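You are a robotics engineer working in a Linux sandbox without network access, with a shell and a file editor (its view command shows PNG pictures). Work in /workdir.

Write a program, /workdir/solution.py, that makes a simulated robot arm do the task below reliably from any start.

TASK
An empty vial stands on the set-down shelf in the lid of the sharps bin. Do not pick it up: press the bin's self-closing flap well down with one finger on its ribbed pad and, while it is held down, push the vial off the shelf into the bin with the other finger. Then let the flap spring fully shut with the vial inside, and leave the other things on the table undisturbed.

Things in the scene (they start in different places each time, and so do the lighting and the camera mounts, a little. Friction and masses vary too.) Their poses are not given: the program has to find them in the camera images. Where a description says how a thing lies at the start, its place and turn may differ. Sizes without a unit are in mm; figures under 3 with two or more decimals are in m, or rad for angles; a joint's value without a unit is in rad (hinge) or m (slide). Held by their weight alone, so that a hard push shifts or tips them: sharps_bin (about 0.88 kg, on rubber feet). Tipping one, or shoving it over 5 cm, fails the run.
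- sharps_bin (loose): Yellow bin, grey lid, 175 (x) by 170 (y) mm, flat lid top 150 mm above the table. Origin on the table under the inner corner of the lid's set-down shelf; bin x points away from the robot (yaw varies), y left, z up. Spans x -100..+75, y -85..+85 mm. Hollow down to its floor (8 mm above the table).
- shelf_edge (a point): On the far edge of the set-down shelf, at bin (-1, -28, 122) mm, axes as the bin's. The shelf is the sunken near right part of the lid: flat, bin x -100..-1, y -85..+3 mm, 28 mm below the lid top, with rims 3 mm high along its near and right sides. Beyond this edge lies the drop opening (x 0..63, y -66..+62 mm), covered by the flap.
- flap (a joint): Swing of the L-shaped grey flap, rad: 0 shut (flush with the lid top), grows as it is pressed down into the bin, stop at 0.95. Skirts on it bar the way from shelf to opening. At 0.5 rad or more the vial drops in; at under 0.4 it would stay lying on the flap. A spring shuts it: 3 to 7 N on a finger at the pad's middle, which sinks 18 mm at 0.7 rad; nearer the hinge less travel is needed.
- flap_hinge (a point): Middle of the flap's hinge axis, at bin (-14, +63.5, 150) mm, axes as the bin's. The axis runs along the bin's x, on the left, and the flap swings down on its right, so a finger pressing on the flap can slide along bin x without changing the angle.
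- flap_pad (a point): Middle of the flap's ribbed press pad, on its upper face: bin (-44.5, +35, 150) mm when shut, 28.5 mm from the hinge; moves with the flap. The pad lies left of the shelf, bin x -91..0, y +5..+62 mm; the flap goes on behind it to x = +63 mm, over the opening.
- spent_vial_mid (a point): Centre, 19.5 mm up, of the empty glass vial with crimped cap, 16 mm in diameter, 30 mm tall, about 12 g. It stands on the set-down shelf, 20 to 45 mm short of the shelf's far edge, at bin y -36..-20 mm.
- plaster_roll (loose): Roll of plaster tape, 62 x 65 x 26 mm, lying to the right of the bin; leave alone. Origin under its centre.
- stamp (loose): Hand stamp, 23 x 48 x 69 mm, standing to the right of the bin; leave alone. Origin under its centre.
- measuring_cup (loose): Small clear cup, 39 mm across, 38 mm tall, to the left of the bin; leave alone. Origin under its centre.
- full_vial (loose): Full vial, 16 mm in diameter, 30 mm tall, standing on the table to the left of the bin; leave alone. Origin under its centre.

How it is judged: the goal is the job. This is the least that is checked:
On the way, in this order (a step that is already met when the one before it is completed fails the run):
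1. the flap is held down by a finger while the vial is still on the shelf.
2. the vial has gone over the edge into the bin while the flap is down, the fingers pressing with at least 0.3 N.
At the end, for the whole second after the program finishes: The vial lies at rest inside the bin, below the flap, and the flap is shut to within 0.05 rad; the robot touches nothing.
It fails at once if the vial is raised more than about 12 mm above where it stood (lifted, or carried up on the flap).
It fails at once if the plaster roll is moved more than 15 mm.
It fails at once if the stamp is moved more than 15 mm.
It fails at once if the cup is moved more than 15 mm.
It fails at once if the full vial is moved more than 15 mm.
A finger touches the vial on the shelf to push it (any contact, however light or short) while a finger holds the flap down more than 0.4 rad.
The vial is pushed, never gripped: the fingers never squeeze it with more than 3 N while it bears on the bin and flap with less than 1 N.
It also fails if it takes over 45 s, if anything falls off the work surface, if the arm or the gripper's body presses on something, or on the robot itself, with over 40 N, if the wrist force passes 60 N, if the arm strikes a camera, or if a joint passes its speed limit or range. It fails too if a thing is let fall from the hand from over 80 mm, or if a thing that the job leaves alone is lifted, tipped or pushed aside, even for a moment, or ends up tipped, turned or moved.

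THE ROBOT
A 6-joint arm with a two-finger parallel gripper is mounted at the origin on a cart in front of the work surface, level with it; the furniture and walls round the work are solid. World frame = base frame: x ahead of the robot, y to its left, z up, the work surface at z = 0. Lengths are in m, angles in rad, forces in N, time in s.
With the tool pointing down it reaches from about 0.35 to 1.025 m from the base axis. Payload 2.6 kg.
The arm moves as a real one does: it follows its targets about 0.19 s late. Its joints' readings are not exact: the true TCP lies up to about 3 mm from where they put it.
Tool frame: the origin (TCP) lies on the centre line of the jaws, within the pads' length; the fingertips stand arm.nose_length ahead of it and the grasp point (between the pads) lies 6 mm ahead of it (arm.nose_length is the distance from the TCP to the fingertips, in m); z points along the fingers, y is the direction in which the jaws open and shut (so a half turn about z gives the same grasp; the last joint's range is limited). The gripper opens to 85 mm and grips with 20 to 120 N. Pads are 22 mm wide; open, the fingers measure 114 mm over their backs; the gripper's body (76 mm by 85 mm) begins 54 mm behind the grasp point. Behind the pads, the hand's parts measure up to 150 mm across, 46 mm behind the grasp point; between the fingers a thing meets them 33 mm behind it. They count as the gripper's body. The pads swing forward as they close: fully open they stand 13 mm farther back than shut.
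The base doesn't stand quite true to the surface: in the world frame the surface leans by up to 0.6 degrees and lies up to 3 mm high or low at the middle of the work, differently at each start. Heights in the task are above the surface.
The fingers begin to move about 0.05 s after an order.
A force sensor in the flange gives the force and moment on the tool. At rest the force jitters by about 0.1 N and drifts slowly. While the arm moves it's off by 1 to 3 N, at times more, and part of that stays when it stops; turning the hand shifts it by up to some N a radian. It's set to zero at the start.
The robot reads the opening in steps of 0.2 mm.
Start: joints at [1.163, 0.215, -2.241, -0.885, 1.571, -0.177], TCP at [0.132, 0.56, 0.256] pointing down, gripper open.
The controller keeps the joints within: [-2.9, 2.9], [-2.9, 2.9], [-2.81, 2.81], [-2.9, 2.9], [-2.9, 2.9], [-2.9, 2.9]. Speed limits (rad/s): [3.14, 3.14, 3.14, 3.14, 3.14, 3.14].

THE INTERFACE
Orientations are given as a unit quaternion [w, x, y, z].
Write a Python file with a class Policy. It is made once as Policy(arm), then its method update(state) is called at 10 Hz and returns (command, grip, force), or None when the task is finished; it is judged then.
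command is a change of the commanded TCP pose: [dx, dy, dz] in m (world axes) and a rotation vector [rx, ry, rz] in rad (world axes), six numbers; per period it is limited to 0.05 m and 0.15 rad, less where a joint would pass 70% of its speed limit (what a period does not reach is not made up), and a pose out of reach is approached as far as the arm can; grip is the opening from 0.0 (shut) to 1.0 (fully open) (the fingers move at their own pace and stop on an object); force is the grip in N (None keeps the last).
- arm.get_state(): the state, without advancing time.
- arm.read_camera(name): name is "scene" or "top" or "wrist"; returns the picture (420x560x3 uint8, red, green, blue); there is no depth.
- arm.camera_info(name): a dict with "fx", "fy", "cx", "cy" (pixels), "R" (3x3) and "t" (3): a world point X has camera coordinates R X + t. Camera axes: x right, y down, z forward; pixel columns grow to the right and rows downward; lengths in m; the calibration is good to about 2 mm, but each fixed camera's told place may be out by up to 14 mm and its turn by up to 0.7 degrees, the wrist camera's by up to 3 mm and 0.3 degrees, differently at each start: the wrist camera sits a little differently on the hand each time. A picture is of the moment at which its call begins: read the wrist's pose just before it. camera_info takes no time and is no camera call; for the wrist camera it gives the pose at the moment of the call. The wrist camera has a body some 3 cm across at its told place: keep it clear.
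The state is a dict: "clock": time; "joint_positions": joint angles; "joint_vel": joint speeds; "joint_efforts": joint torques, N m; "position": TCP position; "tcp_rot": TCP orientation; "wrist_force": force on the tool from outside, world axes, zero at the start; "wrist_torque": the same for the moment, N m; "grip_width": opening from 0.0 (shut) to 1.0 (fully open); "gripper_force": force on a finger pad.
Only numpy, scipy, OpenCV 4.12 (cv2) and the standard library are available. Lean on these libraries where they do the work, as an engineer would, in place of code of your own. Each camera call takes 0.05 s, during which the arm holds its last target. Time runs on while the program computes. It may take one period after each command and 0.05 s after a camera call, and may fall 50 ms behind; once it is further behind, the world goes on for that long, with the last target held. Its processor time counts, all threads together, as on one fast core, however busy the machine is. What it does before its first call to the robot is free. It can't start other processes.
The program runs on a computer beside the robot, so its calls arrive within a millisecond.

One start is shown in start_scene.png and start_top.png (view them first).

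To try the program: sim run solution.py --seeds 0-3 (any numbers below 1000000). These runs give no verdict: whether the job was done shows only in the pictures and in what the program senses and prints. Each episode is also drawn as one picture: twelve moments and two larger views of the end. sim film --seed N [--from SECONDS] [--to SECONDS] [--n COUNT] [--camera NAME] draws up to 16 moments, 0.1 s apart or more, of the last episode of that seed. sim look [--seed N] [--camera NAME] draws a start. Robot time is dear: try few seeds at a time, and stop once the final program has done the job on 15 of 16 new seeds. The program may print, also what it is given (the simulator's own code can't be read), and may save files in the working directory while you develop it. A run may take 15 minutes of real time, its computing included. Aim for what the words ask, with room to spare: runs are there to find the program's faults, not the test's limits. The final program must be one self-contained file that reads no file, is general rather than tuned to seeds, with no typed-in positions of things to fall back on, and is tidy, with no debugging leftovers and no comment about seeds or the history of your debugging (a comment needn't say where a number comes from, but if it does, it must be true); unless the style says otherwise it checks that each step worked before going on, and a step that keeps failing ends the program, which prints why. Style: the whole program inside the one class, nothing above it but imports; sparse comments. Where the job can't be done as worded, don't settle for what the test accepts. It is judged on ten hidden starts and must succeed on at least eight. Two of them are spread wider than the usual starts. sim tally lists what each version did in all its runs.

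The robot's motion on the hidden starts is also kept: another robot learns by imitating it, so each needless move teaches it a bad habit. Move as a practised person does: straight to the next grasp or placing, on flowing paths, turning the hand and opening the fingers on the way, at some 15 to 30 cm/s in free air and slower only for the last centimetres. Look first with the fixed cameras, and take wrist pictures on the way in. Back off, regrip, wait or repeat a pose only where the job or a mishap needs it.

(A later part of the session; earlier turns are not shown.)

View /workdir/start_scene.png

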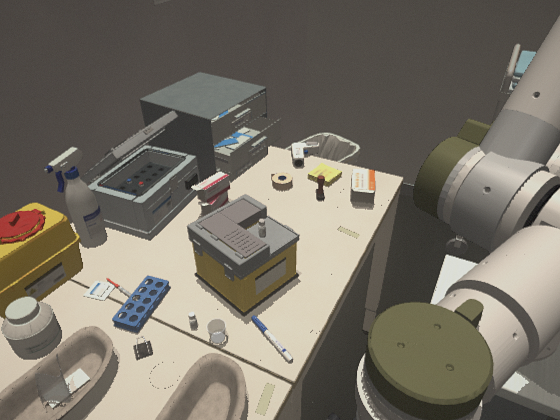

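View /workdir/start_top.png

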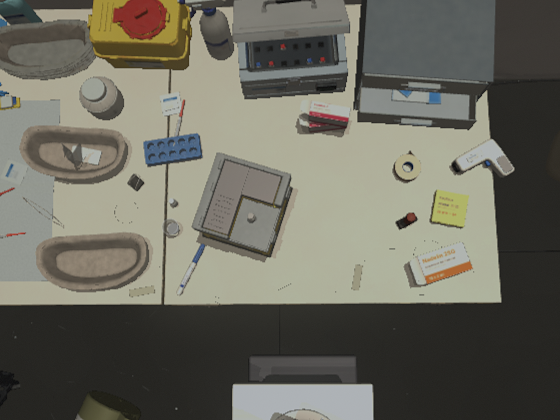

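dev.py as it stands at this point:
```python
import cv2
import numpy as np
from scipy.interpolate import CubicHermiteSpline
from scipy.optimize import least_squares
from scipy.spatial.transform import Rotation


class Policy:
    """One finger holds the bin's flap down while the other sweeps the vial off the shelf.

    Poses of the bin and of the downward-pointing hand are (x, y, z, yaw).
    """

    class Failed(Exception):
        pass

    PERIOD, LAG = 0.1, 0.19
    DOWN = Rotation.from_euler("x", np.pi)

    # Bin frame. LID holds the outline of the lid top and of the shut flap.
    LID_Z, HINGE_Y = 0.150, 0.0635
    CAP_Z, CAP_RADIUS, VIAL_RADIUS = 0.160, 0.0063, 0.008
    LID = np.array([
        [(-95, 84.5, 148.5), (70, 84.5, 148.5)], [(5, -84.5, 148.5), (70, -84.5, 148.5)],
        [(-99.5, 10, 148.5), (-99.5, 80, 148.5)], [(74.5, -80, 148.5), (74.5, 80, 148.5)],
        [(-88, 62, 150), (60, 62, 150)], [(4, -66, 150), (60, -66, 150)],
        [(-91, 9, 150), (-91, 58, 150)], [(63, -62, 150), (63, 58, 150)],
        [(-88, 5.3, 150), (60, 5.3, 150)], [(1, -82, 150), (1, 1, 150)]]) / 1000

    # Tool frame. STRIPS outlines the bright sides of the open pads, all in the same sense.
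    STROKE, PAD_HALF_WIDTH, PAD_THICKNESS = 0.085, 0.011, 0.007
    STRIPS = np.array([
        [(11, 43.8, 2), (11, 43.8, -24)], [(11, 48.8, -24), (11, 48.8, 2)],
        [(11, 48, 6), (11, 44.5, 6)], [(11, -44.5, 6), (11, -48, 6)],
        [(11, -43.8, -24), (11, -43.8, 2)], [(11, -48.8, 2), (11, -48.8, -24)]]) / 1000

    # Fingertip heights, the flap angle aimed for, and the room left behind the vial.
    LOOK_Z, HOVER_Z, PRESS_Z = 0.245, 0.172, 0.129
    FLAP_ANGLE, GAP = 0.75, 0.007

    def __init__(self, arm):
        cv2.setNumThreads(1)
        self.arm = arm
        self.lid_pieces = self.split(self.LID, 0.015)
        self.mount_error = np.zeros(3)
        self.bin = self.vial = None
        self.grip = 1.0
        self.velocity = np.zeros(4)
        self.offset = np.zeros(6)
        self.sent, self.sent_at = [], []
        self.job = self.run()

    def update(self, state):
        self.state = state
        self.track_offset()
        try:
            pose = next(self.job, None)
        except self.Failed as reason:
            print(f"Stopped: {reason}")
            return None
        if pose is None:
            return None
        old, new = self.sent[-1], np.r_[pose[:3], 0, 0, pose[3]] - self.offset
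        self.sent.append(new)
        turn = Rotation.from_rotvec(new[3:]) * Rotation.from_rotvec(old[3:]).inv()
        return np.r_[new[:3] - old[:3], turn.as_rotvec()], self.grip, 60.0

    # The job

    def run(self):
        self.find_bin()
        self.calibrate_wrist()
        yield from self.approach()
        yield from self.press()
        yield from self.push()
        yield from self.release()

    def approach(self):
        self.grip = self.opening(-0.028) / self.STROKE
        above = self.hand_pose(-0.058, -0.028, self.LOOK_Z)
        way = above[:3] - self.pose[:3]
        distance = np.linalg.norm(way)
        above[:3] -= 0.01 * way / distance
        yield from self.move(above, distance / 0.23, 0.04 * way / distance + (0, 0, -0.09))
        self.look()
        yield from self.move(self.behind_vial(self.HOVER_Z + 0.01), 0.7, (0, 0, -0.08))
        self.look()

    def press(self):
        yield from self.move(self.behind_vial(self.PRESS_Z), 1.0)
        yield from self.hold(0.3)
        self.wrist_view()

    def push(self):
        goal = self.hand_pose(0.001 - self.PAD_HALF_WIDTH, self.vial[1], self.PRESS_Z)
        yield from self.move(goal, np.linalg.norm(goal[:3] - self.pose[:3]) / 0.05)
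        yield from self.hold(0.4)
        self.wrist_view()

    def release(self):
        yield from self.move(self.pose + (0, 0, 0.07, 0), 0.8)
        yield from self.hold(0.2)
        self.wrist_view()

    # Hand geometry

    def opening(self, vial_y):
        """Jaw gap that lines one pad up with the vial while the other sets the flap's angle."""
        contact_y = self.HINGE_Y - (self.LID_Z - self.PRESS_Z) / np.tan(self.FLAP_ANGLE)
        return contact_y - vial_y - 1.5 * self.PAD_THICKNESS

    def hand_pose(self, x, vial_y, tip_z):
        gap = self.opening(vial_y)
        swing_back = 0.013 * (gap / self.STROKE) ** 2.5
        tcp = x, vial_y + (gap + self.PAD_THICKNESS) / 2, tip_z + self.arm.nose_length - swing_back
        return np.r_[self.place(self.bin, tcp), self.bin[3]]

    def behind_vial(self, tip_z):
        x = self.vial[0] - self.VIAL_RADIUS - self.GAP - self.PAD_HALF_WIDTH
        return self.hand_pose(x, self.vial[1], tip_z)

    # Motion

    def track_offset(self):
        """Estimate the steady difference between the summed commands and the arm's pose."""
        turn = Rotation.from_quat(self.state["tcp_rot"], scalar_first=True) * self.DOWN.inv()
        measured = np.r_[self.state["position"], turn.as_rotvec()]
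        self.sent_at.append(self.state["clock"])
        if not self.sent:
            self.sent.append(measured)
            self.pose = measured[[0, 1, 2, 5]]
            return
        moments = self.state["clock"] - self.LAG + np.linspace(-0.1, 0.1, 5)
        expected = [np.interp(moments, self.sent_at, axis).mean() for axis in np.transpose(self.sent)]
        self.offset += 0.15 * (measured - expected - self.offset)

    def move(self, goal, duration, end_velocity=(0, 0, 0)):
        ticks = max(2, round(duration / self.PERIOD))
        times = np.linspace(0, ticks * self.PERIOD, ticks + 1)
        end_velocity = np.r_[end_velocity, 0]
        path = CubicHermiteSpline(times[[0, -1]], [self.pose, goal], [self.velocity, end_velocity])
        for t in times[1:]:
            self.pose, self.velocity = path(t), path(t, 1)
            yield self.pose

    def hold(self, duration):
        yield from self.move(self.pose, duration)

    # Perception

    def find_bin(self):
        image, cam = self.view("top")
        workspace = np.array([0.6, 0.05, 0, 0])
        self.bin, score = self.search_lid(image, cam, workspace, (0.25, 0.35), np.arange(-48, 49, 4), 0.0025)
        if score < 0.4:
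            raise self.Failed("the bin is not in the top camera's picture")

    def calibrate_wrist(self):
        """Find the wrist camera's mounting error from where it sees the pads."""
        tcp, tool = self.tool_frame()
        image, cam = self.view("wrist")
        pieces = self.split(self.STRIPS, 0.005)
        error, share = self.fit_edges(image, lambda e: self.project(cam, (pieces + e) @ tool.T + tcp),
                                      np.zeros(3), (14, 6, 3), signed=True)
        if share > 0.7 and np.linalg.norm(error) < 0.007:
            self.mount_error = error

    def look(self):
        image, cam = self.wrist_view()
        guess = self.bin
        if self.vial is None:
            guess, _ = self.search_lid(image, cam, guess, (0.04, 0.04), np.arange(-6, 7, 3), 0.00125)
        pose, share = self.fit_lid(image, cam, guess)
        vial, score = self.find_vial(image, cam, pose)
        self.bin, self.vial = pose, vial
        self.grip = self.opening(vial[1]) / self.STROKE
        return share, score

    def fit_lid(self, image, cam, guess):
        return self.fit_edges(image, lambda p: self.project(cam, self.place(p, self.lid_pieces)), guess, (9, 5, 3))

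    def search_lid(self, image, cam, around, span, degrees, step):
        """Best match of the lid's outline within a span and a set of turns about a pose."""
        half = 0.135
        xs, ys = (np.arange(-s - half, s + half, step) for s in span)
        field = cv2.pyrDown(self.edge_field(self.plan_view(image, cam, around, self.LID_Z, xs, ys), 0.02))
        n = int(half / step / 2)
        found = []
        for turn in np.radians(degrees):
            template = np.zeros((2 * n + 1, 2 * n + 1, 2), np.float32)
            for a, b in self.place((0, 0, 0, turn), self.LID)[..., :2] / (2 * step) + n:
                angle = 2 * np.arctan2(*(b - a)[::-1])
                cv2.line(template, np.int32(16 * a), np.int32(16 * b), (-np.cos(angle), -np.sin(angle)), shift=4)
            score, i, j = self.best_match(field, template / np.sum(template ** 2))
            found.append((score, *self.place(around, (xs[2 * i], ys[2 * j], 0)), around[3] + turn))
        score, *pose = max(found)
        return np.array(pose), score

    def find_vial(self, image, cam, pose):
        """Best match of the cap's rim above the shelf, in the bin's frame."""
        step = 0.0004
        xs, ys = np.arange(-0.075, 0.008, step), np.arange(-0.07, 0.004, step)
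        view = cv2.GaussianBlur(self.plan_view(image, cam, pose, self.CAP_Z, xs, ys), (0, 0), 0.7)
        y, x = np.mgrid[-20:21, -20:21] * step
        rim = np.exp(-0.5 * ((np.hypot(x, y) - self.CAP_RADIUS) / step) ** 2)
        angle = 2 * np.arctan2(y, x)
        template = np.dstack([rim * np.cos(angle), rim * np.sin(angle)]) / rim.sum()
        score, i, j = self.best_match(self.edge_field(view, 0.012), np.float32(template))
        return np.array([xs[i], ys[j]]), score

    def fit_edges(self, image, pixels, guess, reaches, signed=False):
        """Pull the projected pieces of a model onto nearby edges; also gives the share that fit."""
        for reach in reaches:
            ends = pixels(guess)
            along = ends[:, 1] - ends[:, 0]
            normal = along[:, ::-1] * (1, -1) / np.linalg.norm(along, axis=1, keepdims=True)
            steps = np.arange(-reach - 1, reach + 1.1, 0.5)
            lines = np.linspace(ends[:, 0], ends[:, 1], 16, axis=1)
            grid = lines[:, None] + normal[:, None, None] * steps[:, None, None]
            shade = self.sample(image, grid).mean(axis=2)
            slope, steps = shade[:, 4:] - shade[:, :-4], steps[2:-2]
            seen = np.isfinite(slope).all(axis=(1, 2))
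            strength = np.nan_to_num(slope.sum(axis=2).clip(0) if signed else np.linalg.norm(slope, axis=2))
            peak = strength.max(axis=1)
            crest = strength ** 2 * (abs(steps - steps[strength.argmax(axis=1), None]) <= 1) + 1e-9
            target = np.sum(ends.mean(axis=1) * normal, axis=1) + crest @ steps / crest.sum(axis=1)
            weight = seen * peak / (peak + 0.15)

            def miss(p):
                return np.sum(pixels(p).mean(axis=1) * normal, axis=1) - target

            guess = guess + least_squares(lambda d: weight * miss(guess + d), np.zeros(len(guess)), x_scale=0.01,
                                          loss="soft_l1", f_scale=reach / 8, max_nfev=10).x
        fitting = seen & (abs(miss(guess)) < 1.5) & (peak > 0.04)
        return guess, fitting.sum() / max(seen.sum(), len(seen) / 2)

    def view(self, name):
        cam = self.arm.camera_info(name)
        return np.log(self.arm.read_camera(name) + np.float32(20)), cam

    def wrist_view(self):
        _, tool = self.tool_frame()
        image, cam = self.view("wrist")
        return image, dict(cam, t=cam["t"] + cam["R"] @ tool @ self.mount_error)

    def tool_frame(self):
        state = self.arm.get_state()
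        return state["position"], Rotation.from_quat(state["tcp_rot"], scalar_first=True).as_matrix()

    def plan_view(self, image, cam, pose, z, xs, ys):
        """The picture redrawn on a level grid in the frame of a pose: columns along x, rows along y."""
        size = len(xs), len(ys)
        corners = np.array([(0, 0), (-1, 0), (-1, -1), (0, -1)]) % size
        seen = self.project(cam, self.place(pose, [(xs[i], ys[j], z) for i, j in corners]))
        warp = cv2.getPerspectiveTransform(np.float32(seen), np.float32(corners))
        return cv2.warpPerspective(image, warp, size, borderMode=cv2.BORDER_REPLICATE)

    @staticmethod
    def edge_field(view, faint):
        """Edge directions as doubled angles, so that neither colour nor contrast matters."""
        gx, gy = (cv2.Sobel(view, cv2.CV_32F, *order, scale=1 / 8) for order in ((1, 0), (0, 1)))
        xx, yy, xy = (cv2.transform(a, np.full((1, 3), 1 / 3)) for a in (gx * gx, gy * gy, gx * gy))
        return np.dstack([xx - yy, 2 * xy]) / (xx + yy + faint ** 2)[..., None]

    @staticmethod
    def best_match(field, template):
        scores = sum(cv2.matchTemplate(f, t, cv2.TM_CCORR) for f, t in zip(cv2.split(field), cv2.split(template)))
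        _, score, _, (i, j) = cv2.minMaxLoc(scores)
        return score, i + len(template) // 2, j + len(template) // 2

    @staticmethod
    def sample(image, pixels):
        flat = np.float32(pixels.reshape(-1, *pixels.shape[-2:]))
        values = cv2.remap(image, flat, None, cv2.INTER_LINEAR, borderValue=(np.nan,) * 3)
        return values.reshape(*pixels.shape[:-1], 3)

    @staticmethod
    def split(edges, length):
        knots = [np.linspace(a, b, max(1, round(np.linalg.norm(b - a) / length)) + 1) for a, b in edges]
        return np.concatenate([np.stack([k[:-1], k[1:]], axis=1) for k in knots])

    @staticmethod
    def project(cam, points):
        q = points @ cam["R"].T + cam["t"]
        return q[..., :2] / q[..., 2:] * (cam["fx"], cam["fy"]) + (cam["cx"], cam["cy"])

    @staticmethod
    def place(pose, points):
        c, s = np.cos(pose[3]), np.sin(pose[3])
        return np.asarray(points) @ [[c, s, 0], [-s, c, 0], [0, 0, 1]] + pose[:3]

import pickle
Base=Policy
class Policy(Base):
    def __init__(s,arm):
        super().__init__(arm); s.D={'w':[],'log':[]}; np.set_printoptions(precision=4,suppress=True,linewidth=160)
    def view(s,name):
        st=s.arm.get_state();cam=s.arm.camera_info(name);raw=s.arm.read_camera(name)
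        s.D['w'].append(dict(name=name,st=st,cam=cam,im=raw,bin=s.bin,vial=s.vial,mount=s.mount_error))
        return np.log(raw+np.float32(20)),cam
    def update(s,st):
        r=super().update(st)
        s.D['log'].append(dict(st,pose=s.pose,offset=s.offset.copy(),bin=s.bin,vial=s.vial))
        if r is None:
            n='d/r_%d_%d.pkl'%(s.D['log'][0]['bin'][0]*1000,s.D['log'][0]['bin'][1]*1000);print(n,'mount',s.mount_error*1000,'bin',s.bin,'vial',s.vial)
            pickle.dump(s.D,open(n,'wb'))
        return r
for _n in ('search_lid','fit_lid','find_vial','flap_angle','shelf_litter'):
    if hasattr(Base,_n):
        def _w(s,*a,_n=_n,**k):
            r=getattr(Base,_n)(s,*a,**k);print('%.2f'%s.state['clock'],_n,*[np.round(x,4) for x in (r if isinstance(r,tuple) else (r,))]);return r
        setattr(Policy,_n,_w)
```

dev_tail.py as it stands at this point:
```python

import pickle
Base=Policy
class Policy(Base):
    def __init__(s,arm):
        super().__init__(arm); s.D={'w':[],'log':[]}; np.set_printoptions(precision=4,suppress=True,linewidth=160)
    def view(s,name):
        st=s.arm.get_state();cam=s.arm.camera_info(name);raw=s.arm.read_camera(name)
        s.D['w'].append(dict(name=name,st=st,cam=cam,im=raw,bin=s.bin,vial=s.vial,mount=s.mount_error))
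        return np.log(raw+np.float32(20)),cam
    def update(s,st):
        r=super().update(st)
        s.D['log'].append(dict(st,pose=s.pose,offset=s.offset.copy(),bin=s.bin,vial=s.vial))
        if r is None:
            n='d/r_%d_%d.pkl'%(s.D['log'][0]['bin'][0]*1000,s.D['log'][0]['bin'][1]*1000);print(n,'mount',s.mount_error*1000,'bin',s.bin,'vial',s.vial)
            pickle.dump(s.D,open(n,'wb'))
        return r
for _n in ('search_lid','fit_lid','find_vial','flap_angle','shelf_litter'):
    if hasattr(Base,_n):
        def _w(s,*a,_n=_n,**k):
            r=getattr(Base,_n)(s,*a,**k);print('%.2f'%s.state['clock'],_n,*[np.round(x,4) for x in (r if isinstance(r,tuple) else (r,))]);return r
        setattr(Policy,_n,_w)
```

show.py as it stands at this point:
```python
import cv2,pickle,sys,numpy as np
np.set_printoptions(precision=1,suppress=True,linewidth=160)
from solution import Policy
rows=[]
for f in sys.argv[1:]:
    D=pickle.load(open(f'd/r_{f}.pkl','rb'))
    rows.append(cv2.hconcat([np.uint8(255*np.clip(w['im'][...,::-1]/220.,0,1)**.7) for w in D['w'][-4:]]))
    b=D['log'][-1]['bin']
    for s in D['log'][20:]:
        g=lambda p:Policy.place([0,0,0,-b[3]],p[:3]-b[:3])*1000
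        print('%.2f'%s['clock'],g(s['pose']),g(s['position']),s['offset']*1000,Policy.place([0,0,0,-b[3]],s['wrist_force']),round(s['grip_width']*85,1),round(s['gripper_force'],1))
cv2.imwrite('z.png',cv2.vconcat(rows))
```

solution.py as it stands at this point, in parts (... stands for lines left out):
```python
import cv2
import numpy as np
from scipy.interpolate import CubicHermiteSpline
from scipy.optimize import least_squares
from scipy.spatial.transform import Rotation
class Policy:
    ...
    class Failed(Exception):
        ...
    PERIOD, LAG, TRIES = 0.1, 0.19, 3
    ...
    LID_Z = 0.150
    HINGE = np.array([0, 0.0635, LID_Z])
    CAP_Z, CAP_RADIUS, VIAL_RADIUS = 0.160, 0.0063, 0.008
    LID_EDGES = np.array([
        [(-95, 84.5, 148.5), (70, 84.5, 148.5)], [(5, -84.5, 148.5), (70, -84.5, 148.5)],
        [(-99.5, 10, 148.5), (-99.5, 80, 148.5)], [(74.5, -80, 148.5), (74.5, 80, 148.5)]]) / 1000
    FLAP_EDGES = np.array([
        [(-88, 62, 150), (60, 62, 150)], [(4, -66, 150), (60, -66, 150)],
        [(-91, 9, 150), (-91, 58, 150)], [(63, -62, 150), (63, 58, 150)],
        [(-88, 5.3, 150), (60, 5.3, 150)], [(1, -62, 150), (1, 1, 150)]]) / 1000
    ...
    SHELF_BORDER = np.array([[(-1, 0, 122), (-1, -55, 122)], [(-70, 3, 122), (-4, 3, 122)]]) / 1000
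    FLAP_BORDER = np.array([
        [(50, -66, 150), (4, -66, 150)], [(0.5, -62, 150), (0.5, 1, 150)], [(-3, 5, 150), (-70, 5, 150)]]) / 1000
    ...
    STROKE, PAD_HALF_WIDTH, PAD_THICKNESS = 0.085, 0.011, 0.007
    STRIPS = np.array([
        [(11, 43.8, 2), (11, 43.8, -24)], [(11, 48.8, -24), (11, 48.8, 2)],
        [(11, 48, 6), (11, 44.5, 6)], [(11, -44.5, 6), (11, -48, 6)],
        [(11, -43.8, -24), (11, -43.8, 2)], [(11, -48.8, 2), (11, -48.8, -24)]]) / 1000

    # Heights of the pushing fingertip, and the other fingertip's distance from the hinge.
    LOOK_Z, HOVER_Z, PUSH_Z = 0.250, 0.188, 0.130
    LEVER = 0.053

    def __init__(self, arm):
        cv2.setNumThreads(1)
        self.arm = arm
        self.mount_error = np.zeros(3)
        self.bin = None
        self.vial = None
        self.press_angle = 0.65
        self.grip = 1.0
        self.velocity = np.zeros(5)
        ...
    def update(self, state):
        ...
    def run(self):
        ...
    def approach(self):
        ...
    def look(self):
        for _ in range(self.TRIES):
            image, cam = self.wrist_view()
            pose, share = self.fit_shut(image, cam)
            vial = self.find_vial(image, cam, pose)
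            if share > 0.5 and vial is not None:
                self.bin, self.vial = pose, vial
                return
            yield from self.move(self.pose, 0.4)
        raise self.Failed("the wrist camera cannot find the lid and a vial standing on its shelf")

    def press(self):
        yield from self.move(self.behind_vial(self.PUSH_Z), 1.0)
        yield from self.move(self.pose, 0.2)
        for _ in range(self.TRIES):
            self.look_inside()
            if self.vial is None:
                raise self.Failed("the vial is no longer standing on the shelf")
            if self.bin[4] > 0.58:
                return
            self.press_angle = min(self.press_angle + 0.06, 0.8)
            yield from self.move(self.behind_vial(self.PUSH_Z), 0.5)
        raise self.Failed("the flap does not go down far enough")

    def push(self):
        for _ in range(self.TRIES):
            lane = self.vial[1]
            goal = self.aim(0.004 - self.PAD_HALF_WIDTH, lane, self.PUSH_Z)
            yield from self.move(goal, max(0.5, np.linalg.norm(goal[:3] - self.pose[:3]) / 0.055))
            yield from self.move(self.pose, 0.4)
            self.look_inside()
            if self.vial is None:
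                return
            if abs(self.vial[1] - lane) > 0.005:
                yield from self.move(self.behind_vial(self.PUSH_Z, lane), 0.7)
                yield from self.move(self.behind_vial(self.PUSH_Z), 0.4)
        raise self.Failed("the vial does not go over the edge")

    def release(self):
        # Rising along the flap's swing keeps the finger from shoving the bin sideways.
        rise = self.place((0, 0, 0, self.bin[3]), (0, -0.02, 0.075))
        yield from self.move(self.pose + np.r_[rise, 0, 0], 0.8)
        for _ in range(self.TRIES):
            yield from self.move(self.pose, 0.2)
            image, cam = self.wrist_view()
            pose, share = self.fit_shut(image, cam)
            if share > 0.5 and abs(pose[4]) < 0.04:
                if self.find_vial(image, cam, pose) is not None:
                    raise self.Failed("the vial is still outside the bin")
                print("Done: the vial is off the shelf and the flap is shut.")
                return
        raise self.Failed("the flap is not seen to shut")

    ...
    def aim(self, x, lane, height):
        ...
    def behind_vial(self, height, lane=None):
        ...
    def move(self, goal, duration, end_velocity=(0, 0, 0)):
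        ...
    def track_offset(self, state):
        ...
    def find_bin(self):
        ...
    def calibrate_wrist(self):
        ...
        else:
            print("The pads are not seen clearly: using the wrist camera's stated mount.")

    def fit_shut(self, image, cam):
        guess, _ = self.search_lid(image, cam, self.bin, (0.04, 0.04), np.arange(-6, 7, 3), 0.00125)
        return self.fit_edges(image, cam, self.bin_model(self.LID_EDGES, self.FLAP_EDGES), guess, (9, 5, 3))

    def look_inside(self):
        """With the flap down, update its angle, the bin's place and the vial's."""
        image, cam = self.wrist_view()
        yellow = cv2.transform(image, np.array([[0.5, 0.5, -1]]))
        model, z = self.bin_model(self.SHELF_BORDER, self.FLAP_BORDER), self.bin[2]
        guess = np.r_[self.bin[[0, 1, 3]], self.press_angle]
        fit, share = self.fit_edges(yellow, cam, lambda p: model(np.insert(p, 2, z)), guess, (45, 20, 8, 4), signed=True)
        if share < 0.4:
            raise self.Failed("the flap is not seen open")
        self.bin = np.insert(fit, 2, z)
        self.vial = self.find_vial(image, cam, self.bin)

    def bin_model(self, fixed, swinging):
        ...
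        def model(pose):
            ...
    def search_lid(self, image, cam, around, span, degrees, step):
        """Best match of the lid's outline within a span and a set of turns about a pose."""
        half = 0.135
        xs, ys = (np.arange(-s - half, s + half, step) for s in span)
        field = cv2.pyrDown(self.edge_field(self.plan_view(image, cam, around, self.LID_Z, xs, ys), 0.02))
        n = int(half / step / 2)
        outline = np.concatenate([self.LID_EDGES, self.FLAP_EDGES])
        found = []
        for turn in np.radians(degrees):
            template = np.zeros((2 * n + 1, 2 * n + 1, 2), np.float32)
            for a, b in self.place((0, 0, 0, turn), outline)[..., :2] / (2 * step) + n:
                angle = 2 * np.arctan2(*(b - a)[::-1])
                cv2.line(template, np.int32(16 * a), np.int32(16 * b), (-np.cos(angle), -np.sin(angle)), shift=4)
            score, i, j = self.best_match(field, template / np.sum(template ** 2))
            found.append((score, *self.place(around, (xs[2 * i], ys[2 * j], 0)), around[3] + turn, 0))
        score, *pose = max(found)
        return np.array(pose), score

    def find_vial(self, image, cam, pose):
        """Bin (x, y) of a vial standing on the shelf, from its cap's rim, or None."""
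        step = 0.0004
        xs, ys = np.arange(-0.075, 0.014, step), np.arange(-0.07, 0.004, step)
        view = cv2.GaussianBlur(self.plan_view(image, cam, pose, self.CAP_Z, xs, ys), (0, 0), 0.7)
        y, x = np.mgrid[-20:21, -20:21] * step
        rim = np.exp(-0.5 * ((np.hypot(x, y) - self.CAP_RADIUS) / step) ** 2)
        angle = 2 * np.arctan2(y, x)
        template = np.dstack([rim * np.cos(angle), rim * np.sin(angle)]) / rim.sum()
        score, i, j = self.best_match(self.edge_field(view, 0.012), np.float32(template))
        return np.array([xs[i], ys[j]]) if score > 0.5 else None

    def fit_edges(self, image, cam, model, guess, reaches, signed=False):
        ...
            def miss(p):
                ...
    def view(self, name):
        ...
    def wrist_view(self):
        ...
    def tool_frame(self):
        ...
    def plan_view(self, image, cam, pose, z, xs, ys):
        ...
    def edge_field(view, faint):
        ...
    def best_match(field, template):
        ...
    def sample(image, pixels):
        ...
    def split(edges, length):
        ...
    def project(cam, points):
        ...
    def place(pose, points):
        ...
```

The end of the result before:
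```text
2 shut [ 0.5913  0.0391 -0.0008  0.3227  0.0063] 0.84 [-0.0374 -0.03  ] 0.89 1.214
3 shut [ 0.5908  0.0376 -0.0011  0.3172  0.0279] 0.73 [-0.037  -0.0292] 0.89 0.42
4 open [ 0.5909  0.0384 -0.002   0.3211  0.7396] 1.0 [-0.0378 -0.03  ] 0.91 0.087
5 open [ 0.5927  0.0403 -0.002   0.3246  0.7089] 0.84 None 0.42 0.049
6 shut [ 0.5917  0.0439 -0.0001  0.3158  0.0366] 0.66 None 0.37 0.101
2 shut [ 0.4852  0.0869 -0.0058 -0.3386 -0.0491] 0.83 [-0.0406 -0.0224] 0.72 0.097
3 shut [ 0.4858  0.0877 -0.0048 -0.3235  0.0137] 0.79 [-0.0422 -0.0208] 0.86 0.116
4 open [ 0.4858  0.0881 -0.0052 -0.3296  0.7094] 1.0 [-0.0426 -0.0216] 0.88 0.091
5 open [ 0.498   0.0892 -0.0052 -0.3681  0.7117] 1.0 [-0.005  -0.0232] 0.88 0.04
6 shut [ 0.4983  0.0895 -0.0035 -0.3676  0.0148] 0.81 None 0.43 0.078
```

```bash
cd /workdir; cat > edit.py <<'E'
s=open('solution.py').read()
def rep(a,b):
    global s
    assert s.count(a)==1,(a,s.count(a)); s=s.replace(a,b)
rep('''        return self.fit_edges(image, cam, self.bin_model(self.LID_EDGES, self.FLAP_EDGES), guess, (9, 5, 3))
''','''        model = self.bin_model(self.LID_EDGES, self.FLAP_EDGES)
        fit, share = self.fit_edges(image, cam, lambda p: model(np.r_[p, 0]), guess, (9, 5, 3))
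        return np.r_[fit, 0], share
''')
rep('around[3] + turn, 0))','around[3] + turn))')
rep('''            if share > 0.5 and abs(pose[4]) < 0.04:
                if self.find_vial(image, cam, pose) is not None:''','''            flap = self.bin_model(self.LID_EDGES, self.FLAP_EDGES)
            (angle,), share = self.fit_edges(image, cam, lambda a: flap(np.r_[pose[:4], a]), np.zeros(1), (12, 6, 3))
            if share > 0.5 and abs(angle) < 0.08:
                if self.find_vial(image, cam, pose, self.SURE) is not None:''')
rep('''            pose, share = self.fit_shut(image, cam)
            flap''','''            pose, _ = self.fit_shut(image, cam)
            flap''')
rep('vial = self.find_vial(image, cam, pose)\n','vial = self.find_vial(image, cam, pose, self.LIKELY)\n')
rep('''            self.look_inside()
            if self.vial is None:
                raise''','''            self.look_inside(self.LIKELY)
            if self.vial is None:
                raise''')
rep('self.look_inside()','self.look_inside(self.SURE)')
rep('def look_inside(self):','def look_inside(self, least_match):')
rep('self.find_vial(image, cam, self.bin)','self.find_vial(image, cam, self.bin, least_match)')
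rep('def find_vial(self, image, cam, pose):','def find_vial(self, image, cam, pose, least_match):')
rep('if score > 0.5 else None','if score > least_match else None')
rep('''    LEVER = 0.053
''','''    LEVER = 0.053

    # How well a cap must match where the vial is expected, and where it should be gone.
    LIKELY, SURE = 0.45, 0.6
''')
open('solution.py','w').write(s)
E
python3 edit.py
cat > dev_tail.py <<'E'

import pickle
Base=Policy
class Policy(Base):
    def __init__(s,arm):
        super().__init__(arm); s.D={'w':[],'log':[]}; np.set_printoptions(precision=4,suppress=True,linewidth=160)
    def view(s,name):
        st=s.arm.get_state();cam=s.arm.camera_info(name);raw=s.arm.read_camera(name)
        s.D['w'].append(dict(name=name,st=st,cam=cam,im=raw,bin=s.bin,vial=s.vial,mount=s.mount_error))
        return np.log(raw+np.float32(20)),cam
    def best_match(s,*a):
        r=Base.best_match(*a);s.sc=r[0];return r
    def find_vial(s,*a):
        r=super().find_vial(*a);print('      vial',r,round(s.sc,2));return r
    def fit_edges(s,*a,**k):
        r=super().fit_edges(*a,**k);print('%.2f fit'%s.now,r[0],round(r[1],2));return r
    def search_lid(s,*a):
        r=super().search_lid(*a)
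        if s.now==0:print('top',r)
        return r
    def update(s,st):
        s.now=st['clock']
        r=super().update(st)
        s.D['log'].append(dict(st,pose=s.pose,offset=s.offset.copy(),bin=s.bin,vial=s.vial))
        if r is None:
            n='d/r_%d_%d.pkl'%(s.D['log'][0]['bin'][0]*1000,s.D['log'][0]['bin'][1]*1000);print(n)
            pickle.dump(s.D,open(n,'wb'))
        return r
E
mkdir -p d/old; mv d/r_* d/old; cat solution.py dev_tail.py > dev.py; sim run dev.py --seeds 1,11,14
```

```text
seed 1: ran (8.95 s, 0.2 s of it while the program computed)
  peaks (forces smoothed over 0.04 s; joint_speed as a share of its limit): {'wrist_N': 4.68, 'joint_speed': 0.22}
  printed:
    top (array([0.58  , 0.055 , 0.    , 0.2793]), 0.6699326634407043)
    0.00 fit [ 0.0001 -0.0021 -0.0003] 1.0
    2.90 fit [ 0.5909  0.0388 -0.0017  0.3241] 0.91
          vial [-0.0374 -0.03  ] 0.9
    3.65 fit [ 0.5903  0.0382 -0.002   0.3218] 0.87
          vial [-0.037 -0.03 ] 0.9
    4.96 fit [0.5906 0.0388 0.3228 0.6778] 1.0
          vial [-0.0378 -0.0304] 0.91
    6.41 fit [0.5912 0.039  0.3391 0.6576] 0.76
          vial None 0.39
    7.46 fit [ 0.5916  0.0384 -0.0026  0.3184] 0.74
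    7.46 fit [0.0034] 0.78
          vial None 0.32
    Done: the vial is off the shelf and the flap is shut.
    d/r_580_55.pkl
seed 11: ran (8.42 s, 0.07 s of it while the program computed)
  peaks (forces smoothed over 0.04 s; joint_speed as a share of its limit): {'wrist_N': 5.35, 'joint_speed': 0.23}
  printed:
    top (array([ 0.47  ,  0.085 ,  0.    , -0.3491]), 0.6807270050048828)
    0.00 fit [-0.0012  0.0006  0.0012] 1.0
    2.40 fit [ 0.4852  0.087  -0.0068 -0.3384] 0.74
          vial [-0.0406 -0.0228] 0.72
    3.23 fit [ 0.4861  0.088  -0.0045 -0.3257] 0.71
          vial [-0.0422 -0.0212] 0.87
    4.47 fit [ 0.486   0.0887 -0.3272  0.6509] 1.0
          vial [-0.0426 -0.022 ] 0.88
    6.03 fit [ 0.4865  0.0885 -0.3168  0.6451] 0.88
          vial None 0.31
    7.08 fit [ 0.4866  0.0873 -0.0037 -0.3304] 0.64
    7.08 fit [-0.0067] 0.6
          vial None 0.32
    Done: the vial is off the shelf and the flap is shut.
    d/r_470_85.pkl
seed 14: ran (8.84 s, 0.09 s of it while the program computed)
  peaks (forces smoothed over 0.04 s; joint_speed as a share of its limit): {'wrist_N': 4.53, 'joint_speed': 0.19}
  printed:
    top (array([0.665 , 0.11  , 0.    , 0.2793]), 0.6293652653694153)
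    0.00 fit [-0.0001  0.0006 -0.0001] 1.0
    3.00 fit [ 0.6676  0.0943 -0.0011  0.2529] 0.8
          vial [-0.0298 -0.028 ] 0.88
    3.84 fit [ 0.6671  0.0935 -0.0008  0.257 ] 0.84
          vial [-0.0294 -0.0272] 0.65
    5.09 fit [0.6676 0.0942 0.2568 0.6224] 0.95
          vial [-0.0302 -0.028 ] 0.82
    6.44 fit [0.6683 0.0945 0.2663 0.6445] 0.94
          vial None 0.36
    7.49 fit [ 0.6688  0.0937 -0.0015  0.2556] 0.78
    7.49 fit [0.0058] 0.78
          vial None 0.33
    Done: the vial is off the shelf and the flap is shut.
    d/r_665_110.pkl
seed 1 drawn, picture: /workdir/pics/film_9_1.png
seed 11 drawn, picture: /workdir/pics/film_9_11.png
seed 14 drawn, picture: /workdir/pics/film_9_14.png
3 run
```

```bash
cd /workdir; sed -i "s/D\['log'\]\[20:\]/D['log'][30::2]/" show.py; python3 show.py 580_55 470_85 665_110; sim film --seed 11 --from 3.6 --to 7.4 --n 16 --camera wrist
```

View /workdir/z.png

```text
3.15 [-64.   14.8 241.1] [-65.9  31.2 265.5] [-0.4  0.7  6.6] [-6.1  3.   1.7] 43.7 0.0
3.35 [-63.7   3.9 222.7] [-61.   18.5 250.9] [0.5 0.6 7. ] [-7.6  2.3  0.6] 43.7 0.0
3.55 [-63.8  -1.  204.6] [-61.    6.6 232. ] [1.3 0.3 7.2] [-6.4  3.2  0.3] 43.7 0.0
3.86 [-63.8  -1.  187. ] [-62.4  -1.  206.4] [1.8 0.3 7.5] [-6.5  2.8  0.5] 43.7 0.0
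4.06 [-63.9  -1.  171.1] [-63.2  -0.4 192.3] [2.  0.5 7.5] [-5.5  2.9  0.9] 43.7 0.0
4.26 [-64.   -1.1 158.2] [-63.5  -0.4 175.8] [2.  0.6 6.8] [-8.3  3.2  4.5] 43.7 1.5
4.46 [-64.1  -1.1 149.5] [-63.6   0.1 161.8] [2.  0.9 6.4] [-6.1  4.6  5.8] 43.7 1.7
4.66 [-64.1  -1.1 146.3] [-64.5  -0.4 151.4] [1.8 1.1 5.9] [-5.4  3.   5.1] 43.7 1.6
4.86 [-64.1  -1.1 146.3] [-65.   -0.6 146.1] [1.6 1.1 5.6] [-5.8  3.3  5.5] 43.7 1.5
5.11 [-58.2  -1.2 146.3] [-65.   -0.7 145.5] [1.3 1.1 5.4] [-6.2  2.2  5.3] 44.1 1.5
5.31 [-44.2  -1.4 146.3] [-63.9  -1.3 145.1] [0.8 0.9 5.1] [-9.6  2.8  4.6] 44.1 1.5
5.51 [-27.5  -1.7 146.3] [-51.5  -2.9 145.1] [0.7 0.5 4.8] [-9.5  0.5  3. ] 44.1 1.4
5.71 [-13.5  -1.9 146.3] [-34.5  -1.7 145.7] [0.9 0.4 4.7] [-10.1   0.4   1.6] 44.1 1.5
5.91 [ -7.6  -2.  146.3] [-19.   -1.  145.9] [0.9 0.7 4.6] [-9.9  1.5  2.6] 44.1 1.6
6.11 [ -7.6  -2.  146.3] [ -9.9  -1.  146.1] [0.8 0.9 4.5] [-9.2  1.5  3.1] 44.1 1.5
6.31 [ -7.6  -2.  146.3] [ -8.   -1.2 146.2] [0.7 1.  4.5] [-9.9  1.4  3.8] 44.1 1.5
6.56 [ -7.6  -5.1 158. ] [ -7.6  -1.3 146.2] [0.6 1.2 4.5] [-9.7  1.3  3.9] 44.1 1.5
6.76 [ -7.6 -12.  183.8] [ -8.2  -1.6 148.8] [0.4 1.5 3.7] [-6.1 -1.4  0.8] 44.1 1.2
6.96 [ -7.6 -18.9 209.6] [ -7.3  -6.7 172. ] [0.2 2.  3.7] [-8.4  3.7  1.7] 44.1 0.5
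7.16 [ -7.6 -22.  221.3] [ -6.9 -13.7 198.7] [0.2 2.6 3.8] [-6.4  4.4  0.5] 44.1 0.0
7.36 [ -7.6 -22.  221.3] [ -6.8 -19.4 217.1] [0.3 3.  3.9] [-7.4  2.6  1.7] 44.1 0.0
3.23 [-67.2   2.4 193.9] [-66.8  -0.3 219. ] [1.6 0.9 2.9] [-2.5  3.5 -0.2] 36.7 0.0
3.48 [-67.5   2.7 177.5] [-65.3   1.1 199.6] [1.9 0.4 2.8] [-2.7  4.5  1.6] 35.2 0.0
3.67 [-67.8   3.1 163.7] [-65.7   1.7 183.5] [2.2 0.1 2.6] [-4.2  4.9  0.5] 35.2 0.0
3.88 [-68.1   3.5 153.5] [-65.8   2.8 169.2] [ 2.6 -0.1  2.4] [-3.8  5.7  2.9] 35.2 1.5
4.08 [-68.3   3.8 147.9] [-67.3   3.3 157.5] [ 2.8 -0.1  2.4] [-1.2  4.5  4.1] 35.2 1.6
4.28 [-68.3   3.8 147.2] [-69.8   3.8 149.2] [2.5 0.  2.1] [-2.1  4.7  3.2] 35.2 1.5
4.47 [-66.9   3.8 147.2] [-70.4   4.3 146.7] [2.  0.3 2. ] [-1.9  4.8  4.8] 35.2 1.6
4.72 [-57.2   3.8 147.1] [-70.4   4.2 146.3] [1.5 0.5 1.8] [-2.   4.5  4.7] 35.9 1.7
4.92 [-42.    3.7 147.1] [-65.8   4.3 145.3] [0.5 0.9 1.3] [-7.   1.7  2.2] 35.9 1.7
5.12 [-25.7   3.5 147.1] [-49.5   4.1 146.4] [0.4 1.1 1.1] [-7.8  2.7  3.5] 35.9 1.7
5.33 [-12.7   3.4 147.1] [-32.4   3.6 146.9] [0.6 1.1 1.1] [-7.3  2.1  2.4] 35.9 1.6
5.53 [ -7.4   3.4 147.1] [-18.    3.3 147. ] [0.6 1.  1.1] [-5.7  2.6  2.6] 35.9 1.6
5.72 [ -7.4   3.4 147.1] [ -9.7   3.3 147.1] [0.6 1.  1.1] [-6.1  1.5  2.5] 35.9 1.6
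5.92 [ -7.4   3.4 147.1] [ -8.2   3.3 147. ] [0.4 1.  1.1] [-6.2  2.1  2.5] 35.9 1.6
6.17 [ -7.4   0.3 158.8] [ -7.7   3.4 147.1] [0.3 1.  1. ] [-6.9  2.1  2.3] 35.9 1.6
6.38 [ -7.4  -6.6 184.6] [ -7.9   0.7 151. ] [0.2 0.9 0.5] [-2.8  1.   0.1] 35.9 1.1
6.58 [ -7.4 -13.5 210.4] [ -8.   -4.3 172.8] [-0.1  0.7  0.5] [-3.4  3.5  0.1] 35.9 0.4
6.78 [ -7.4 -16.6 222.1] [ -7.5 -10.2 199.5] [-0.   0.7  0.7] [-2.7  4.7 -0.2] 35.9 0.0
6.97 [ -7.4 -16.6 222.1] [ -7.2 -14.7 217.7] [0.1 0.9 0.7] [-2.3  3.8  0.5] 35.9 0.0
3.24 [-59.   15.1 249.3] [-63.   25.8 265.5] [0.1 0.4 2.6] [-0.7  1.  -0.4] 41.7 0.0
3.44 [-57.2   6.7 231.3] [-58.1  19.2 256.2] [0.4 0.8 2.9] [0.1 1.  0.5] 41.7 0.0
3.64 [-56.6   1.  213.3] [-56.  10. 238.] [1.  0.8 2.6] [-0.6  1.6 -1.6] 41.7 0.0
3.84 [-56.5   0.1 195.4] [-56.5   3.3 219.2] [1.1 0.8 2.1] [ 0.3  1.  -0.6] 41.7 0.0
4.09 [-56.6   0.1 178.6] [-56.4   0.7 201.1] [1.  0.9 1.9] [-0.   1.   0.5] 40.9 0.0
4.29 [-56.6  -0.  164.2] [-56.8   0.5 184.5] [0.9 1.  1.6] [-0.2  0.1 -0.1] 40.9 0.0
4.49 [-56.7  -0.1 153.4] [-56.6   0.9 169.6] [0.9 1.1 1.3] [-1.5  3.8  4.5] 40.9 1.6
4.69 [-56.8  -0.2 147.4] [-56.4   0.2 158.1] [0.9 1.2 1.4] [-0.3  1.9  3.8] 40.9 1.6
4.89 [-56.8  -0.2 146.6] [-57.   -0.4 149.9] [0.9 1.1 1.4] [-0.1  1.9  4.2] 40.9 1.5
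5.09 [-55.1  -0.2 146.6] [-57.3  -0.5 147. ] [0.8 1.  1.4] [-0.2  1.3  4.1] 40.9 1.4
5.34 [-44.1  -0.3 146.6] [-57.3  -0.5 146.3] [0.6 0.9 1.4] [0.5 0.9 3.5] 41.7 1.5
5.54 [-28.2  -0.4 146.6] [-50.7  -2.4 145.5] [0.3 0.4 1. ] [-2.9 -1.2  2.1] 41.7 1.4
5.74 [-13.9  -0.6 146.6] [-35.1  -2.5 146.3] [ 0.5 -0.2  1. ] [-3.1 -1.   1.9] 41.7 1.4
5.94 [ -7.7  -0.6 146.6] [-19.7  -1.  146.7] [ 0.6 -0.3  1. ] [-4.2 -1.1  2.2] 41.7 1.5
6.14 [ -7.7  -0.6 146.6] [-10.1   0.5 146.6] [ 0.6 -0.   1. ] [-2.8 -1.4  1.1] 41.7 1.4
6.34 [ -7.7  -0.6 146.6] [ -8.2   0.5 146.6] [0.4 0.2 1. ] [-4.  -1.6  2.4] 41.7 1.5
6.59 [ -7.7  -3.7 158.3] [ -7.7   0.5 146.7] [0.3 0.4 1. ] [-3.6 -1.8  2.2] 41.7 1.5
6.79 [ -7.7 -10.6 184.1] [ -8.5   0.4 148.5] [0.  0.9 0.2] [ 0.5 -2.7 -2.2] 41.7 1.3
6.99 [ -7.7 -17.5 209.8] [ -7.4  -4.9 172.7] [-0.1  1.6  0.2] [-2.1  2.1  0.4] 41.7 0.3
7.19 [ -7.7 -20.6 221.6] [ -6.8 -12.9 200.4] [0.  2.  0.8] [ 0.2 -0.5 -0.2] 41.7 0.0
7.39 [ -7.7 -20.6 221.6] [ -6.9 -19.  218.3] [0.2 2.2 1. ] [-0.1  0.4  0.1] 41.7 0.0
picture: /workdir/pics/part_0_11.png
```

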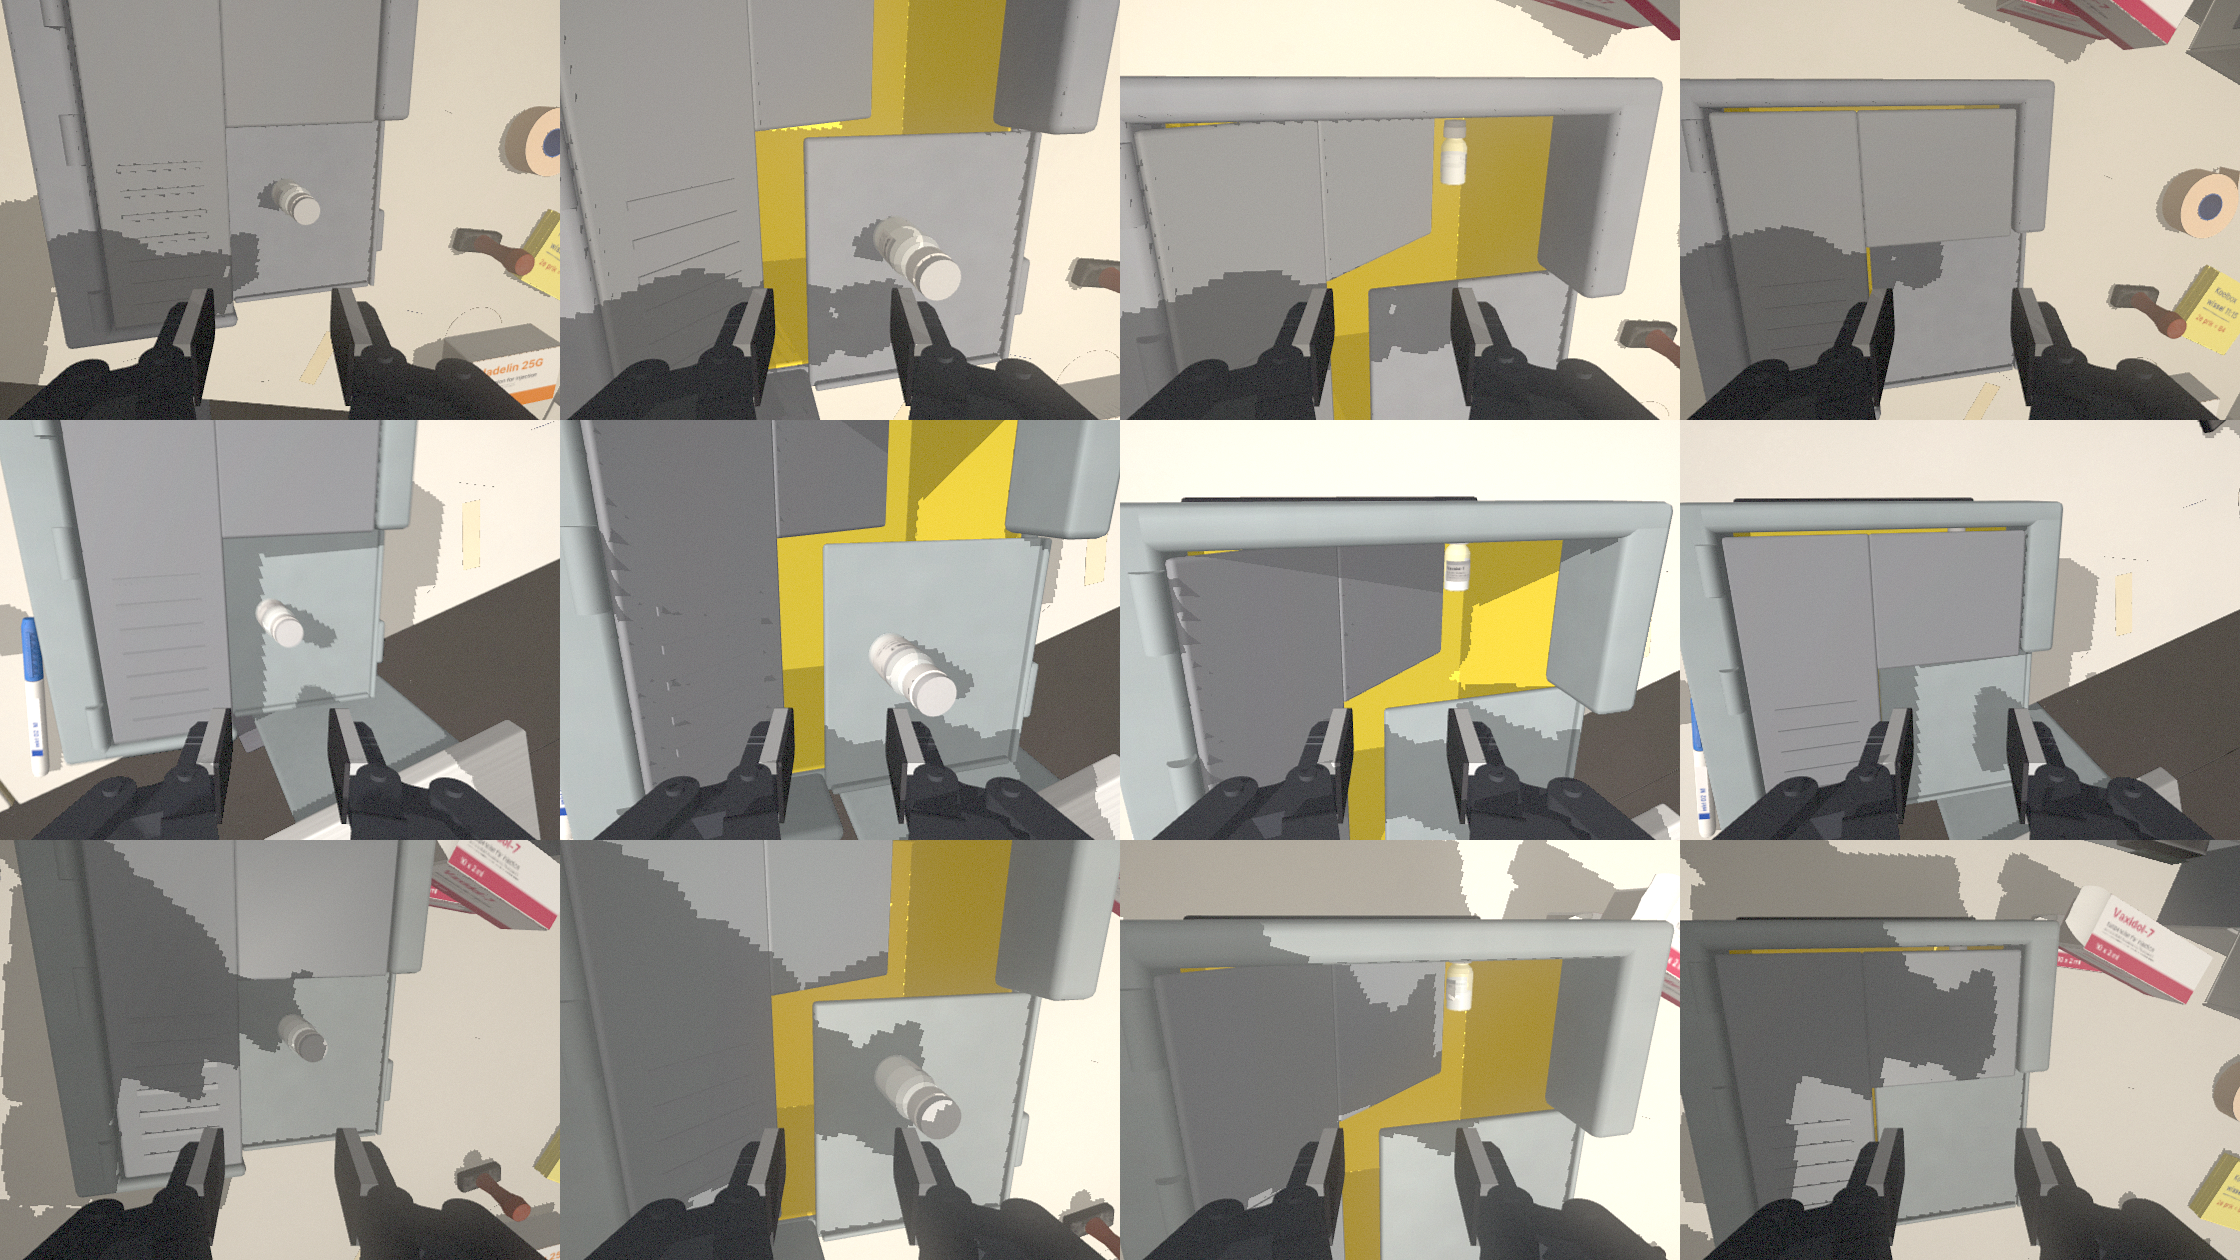

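View /workdir/pics/part_0_11.png

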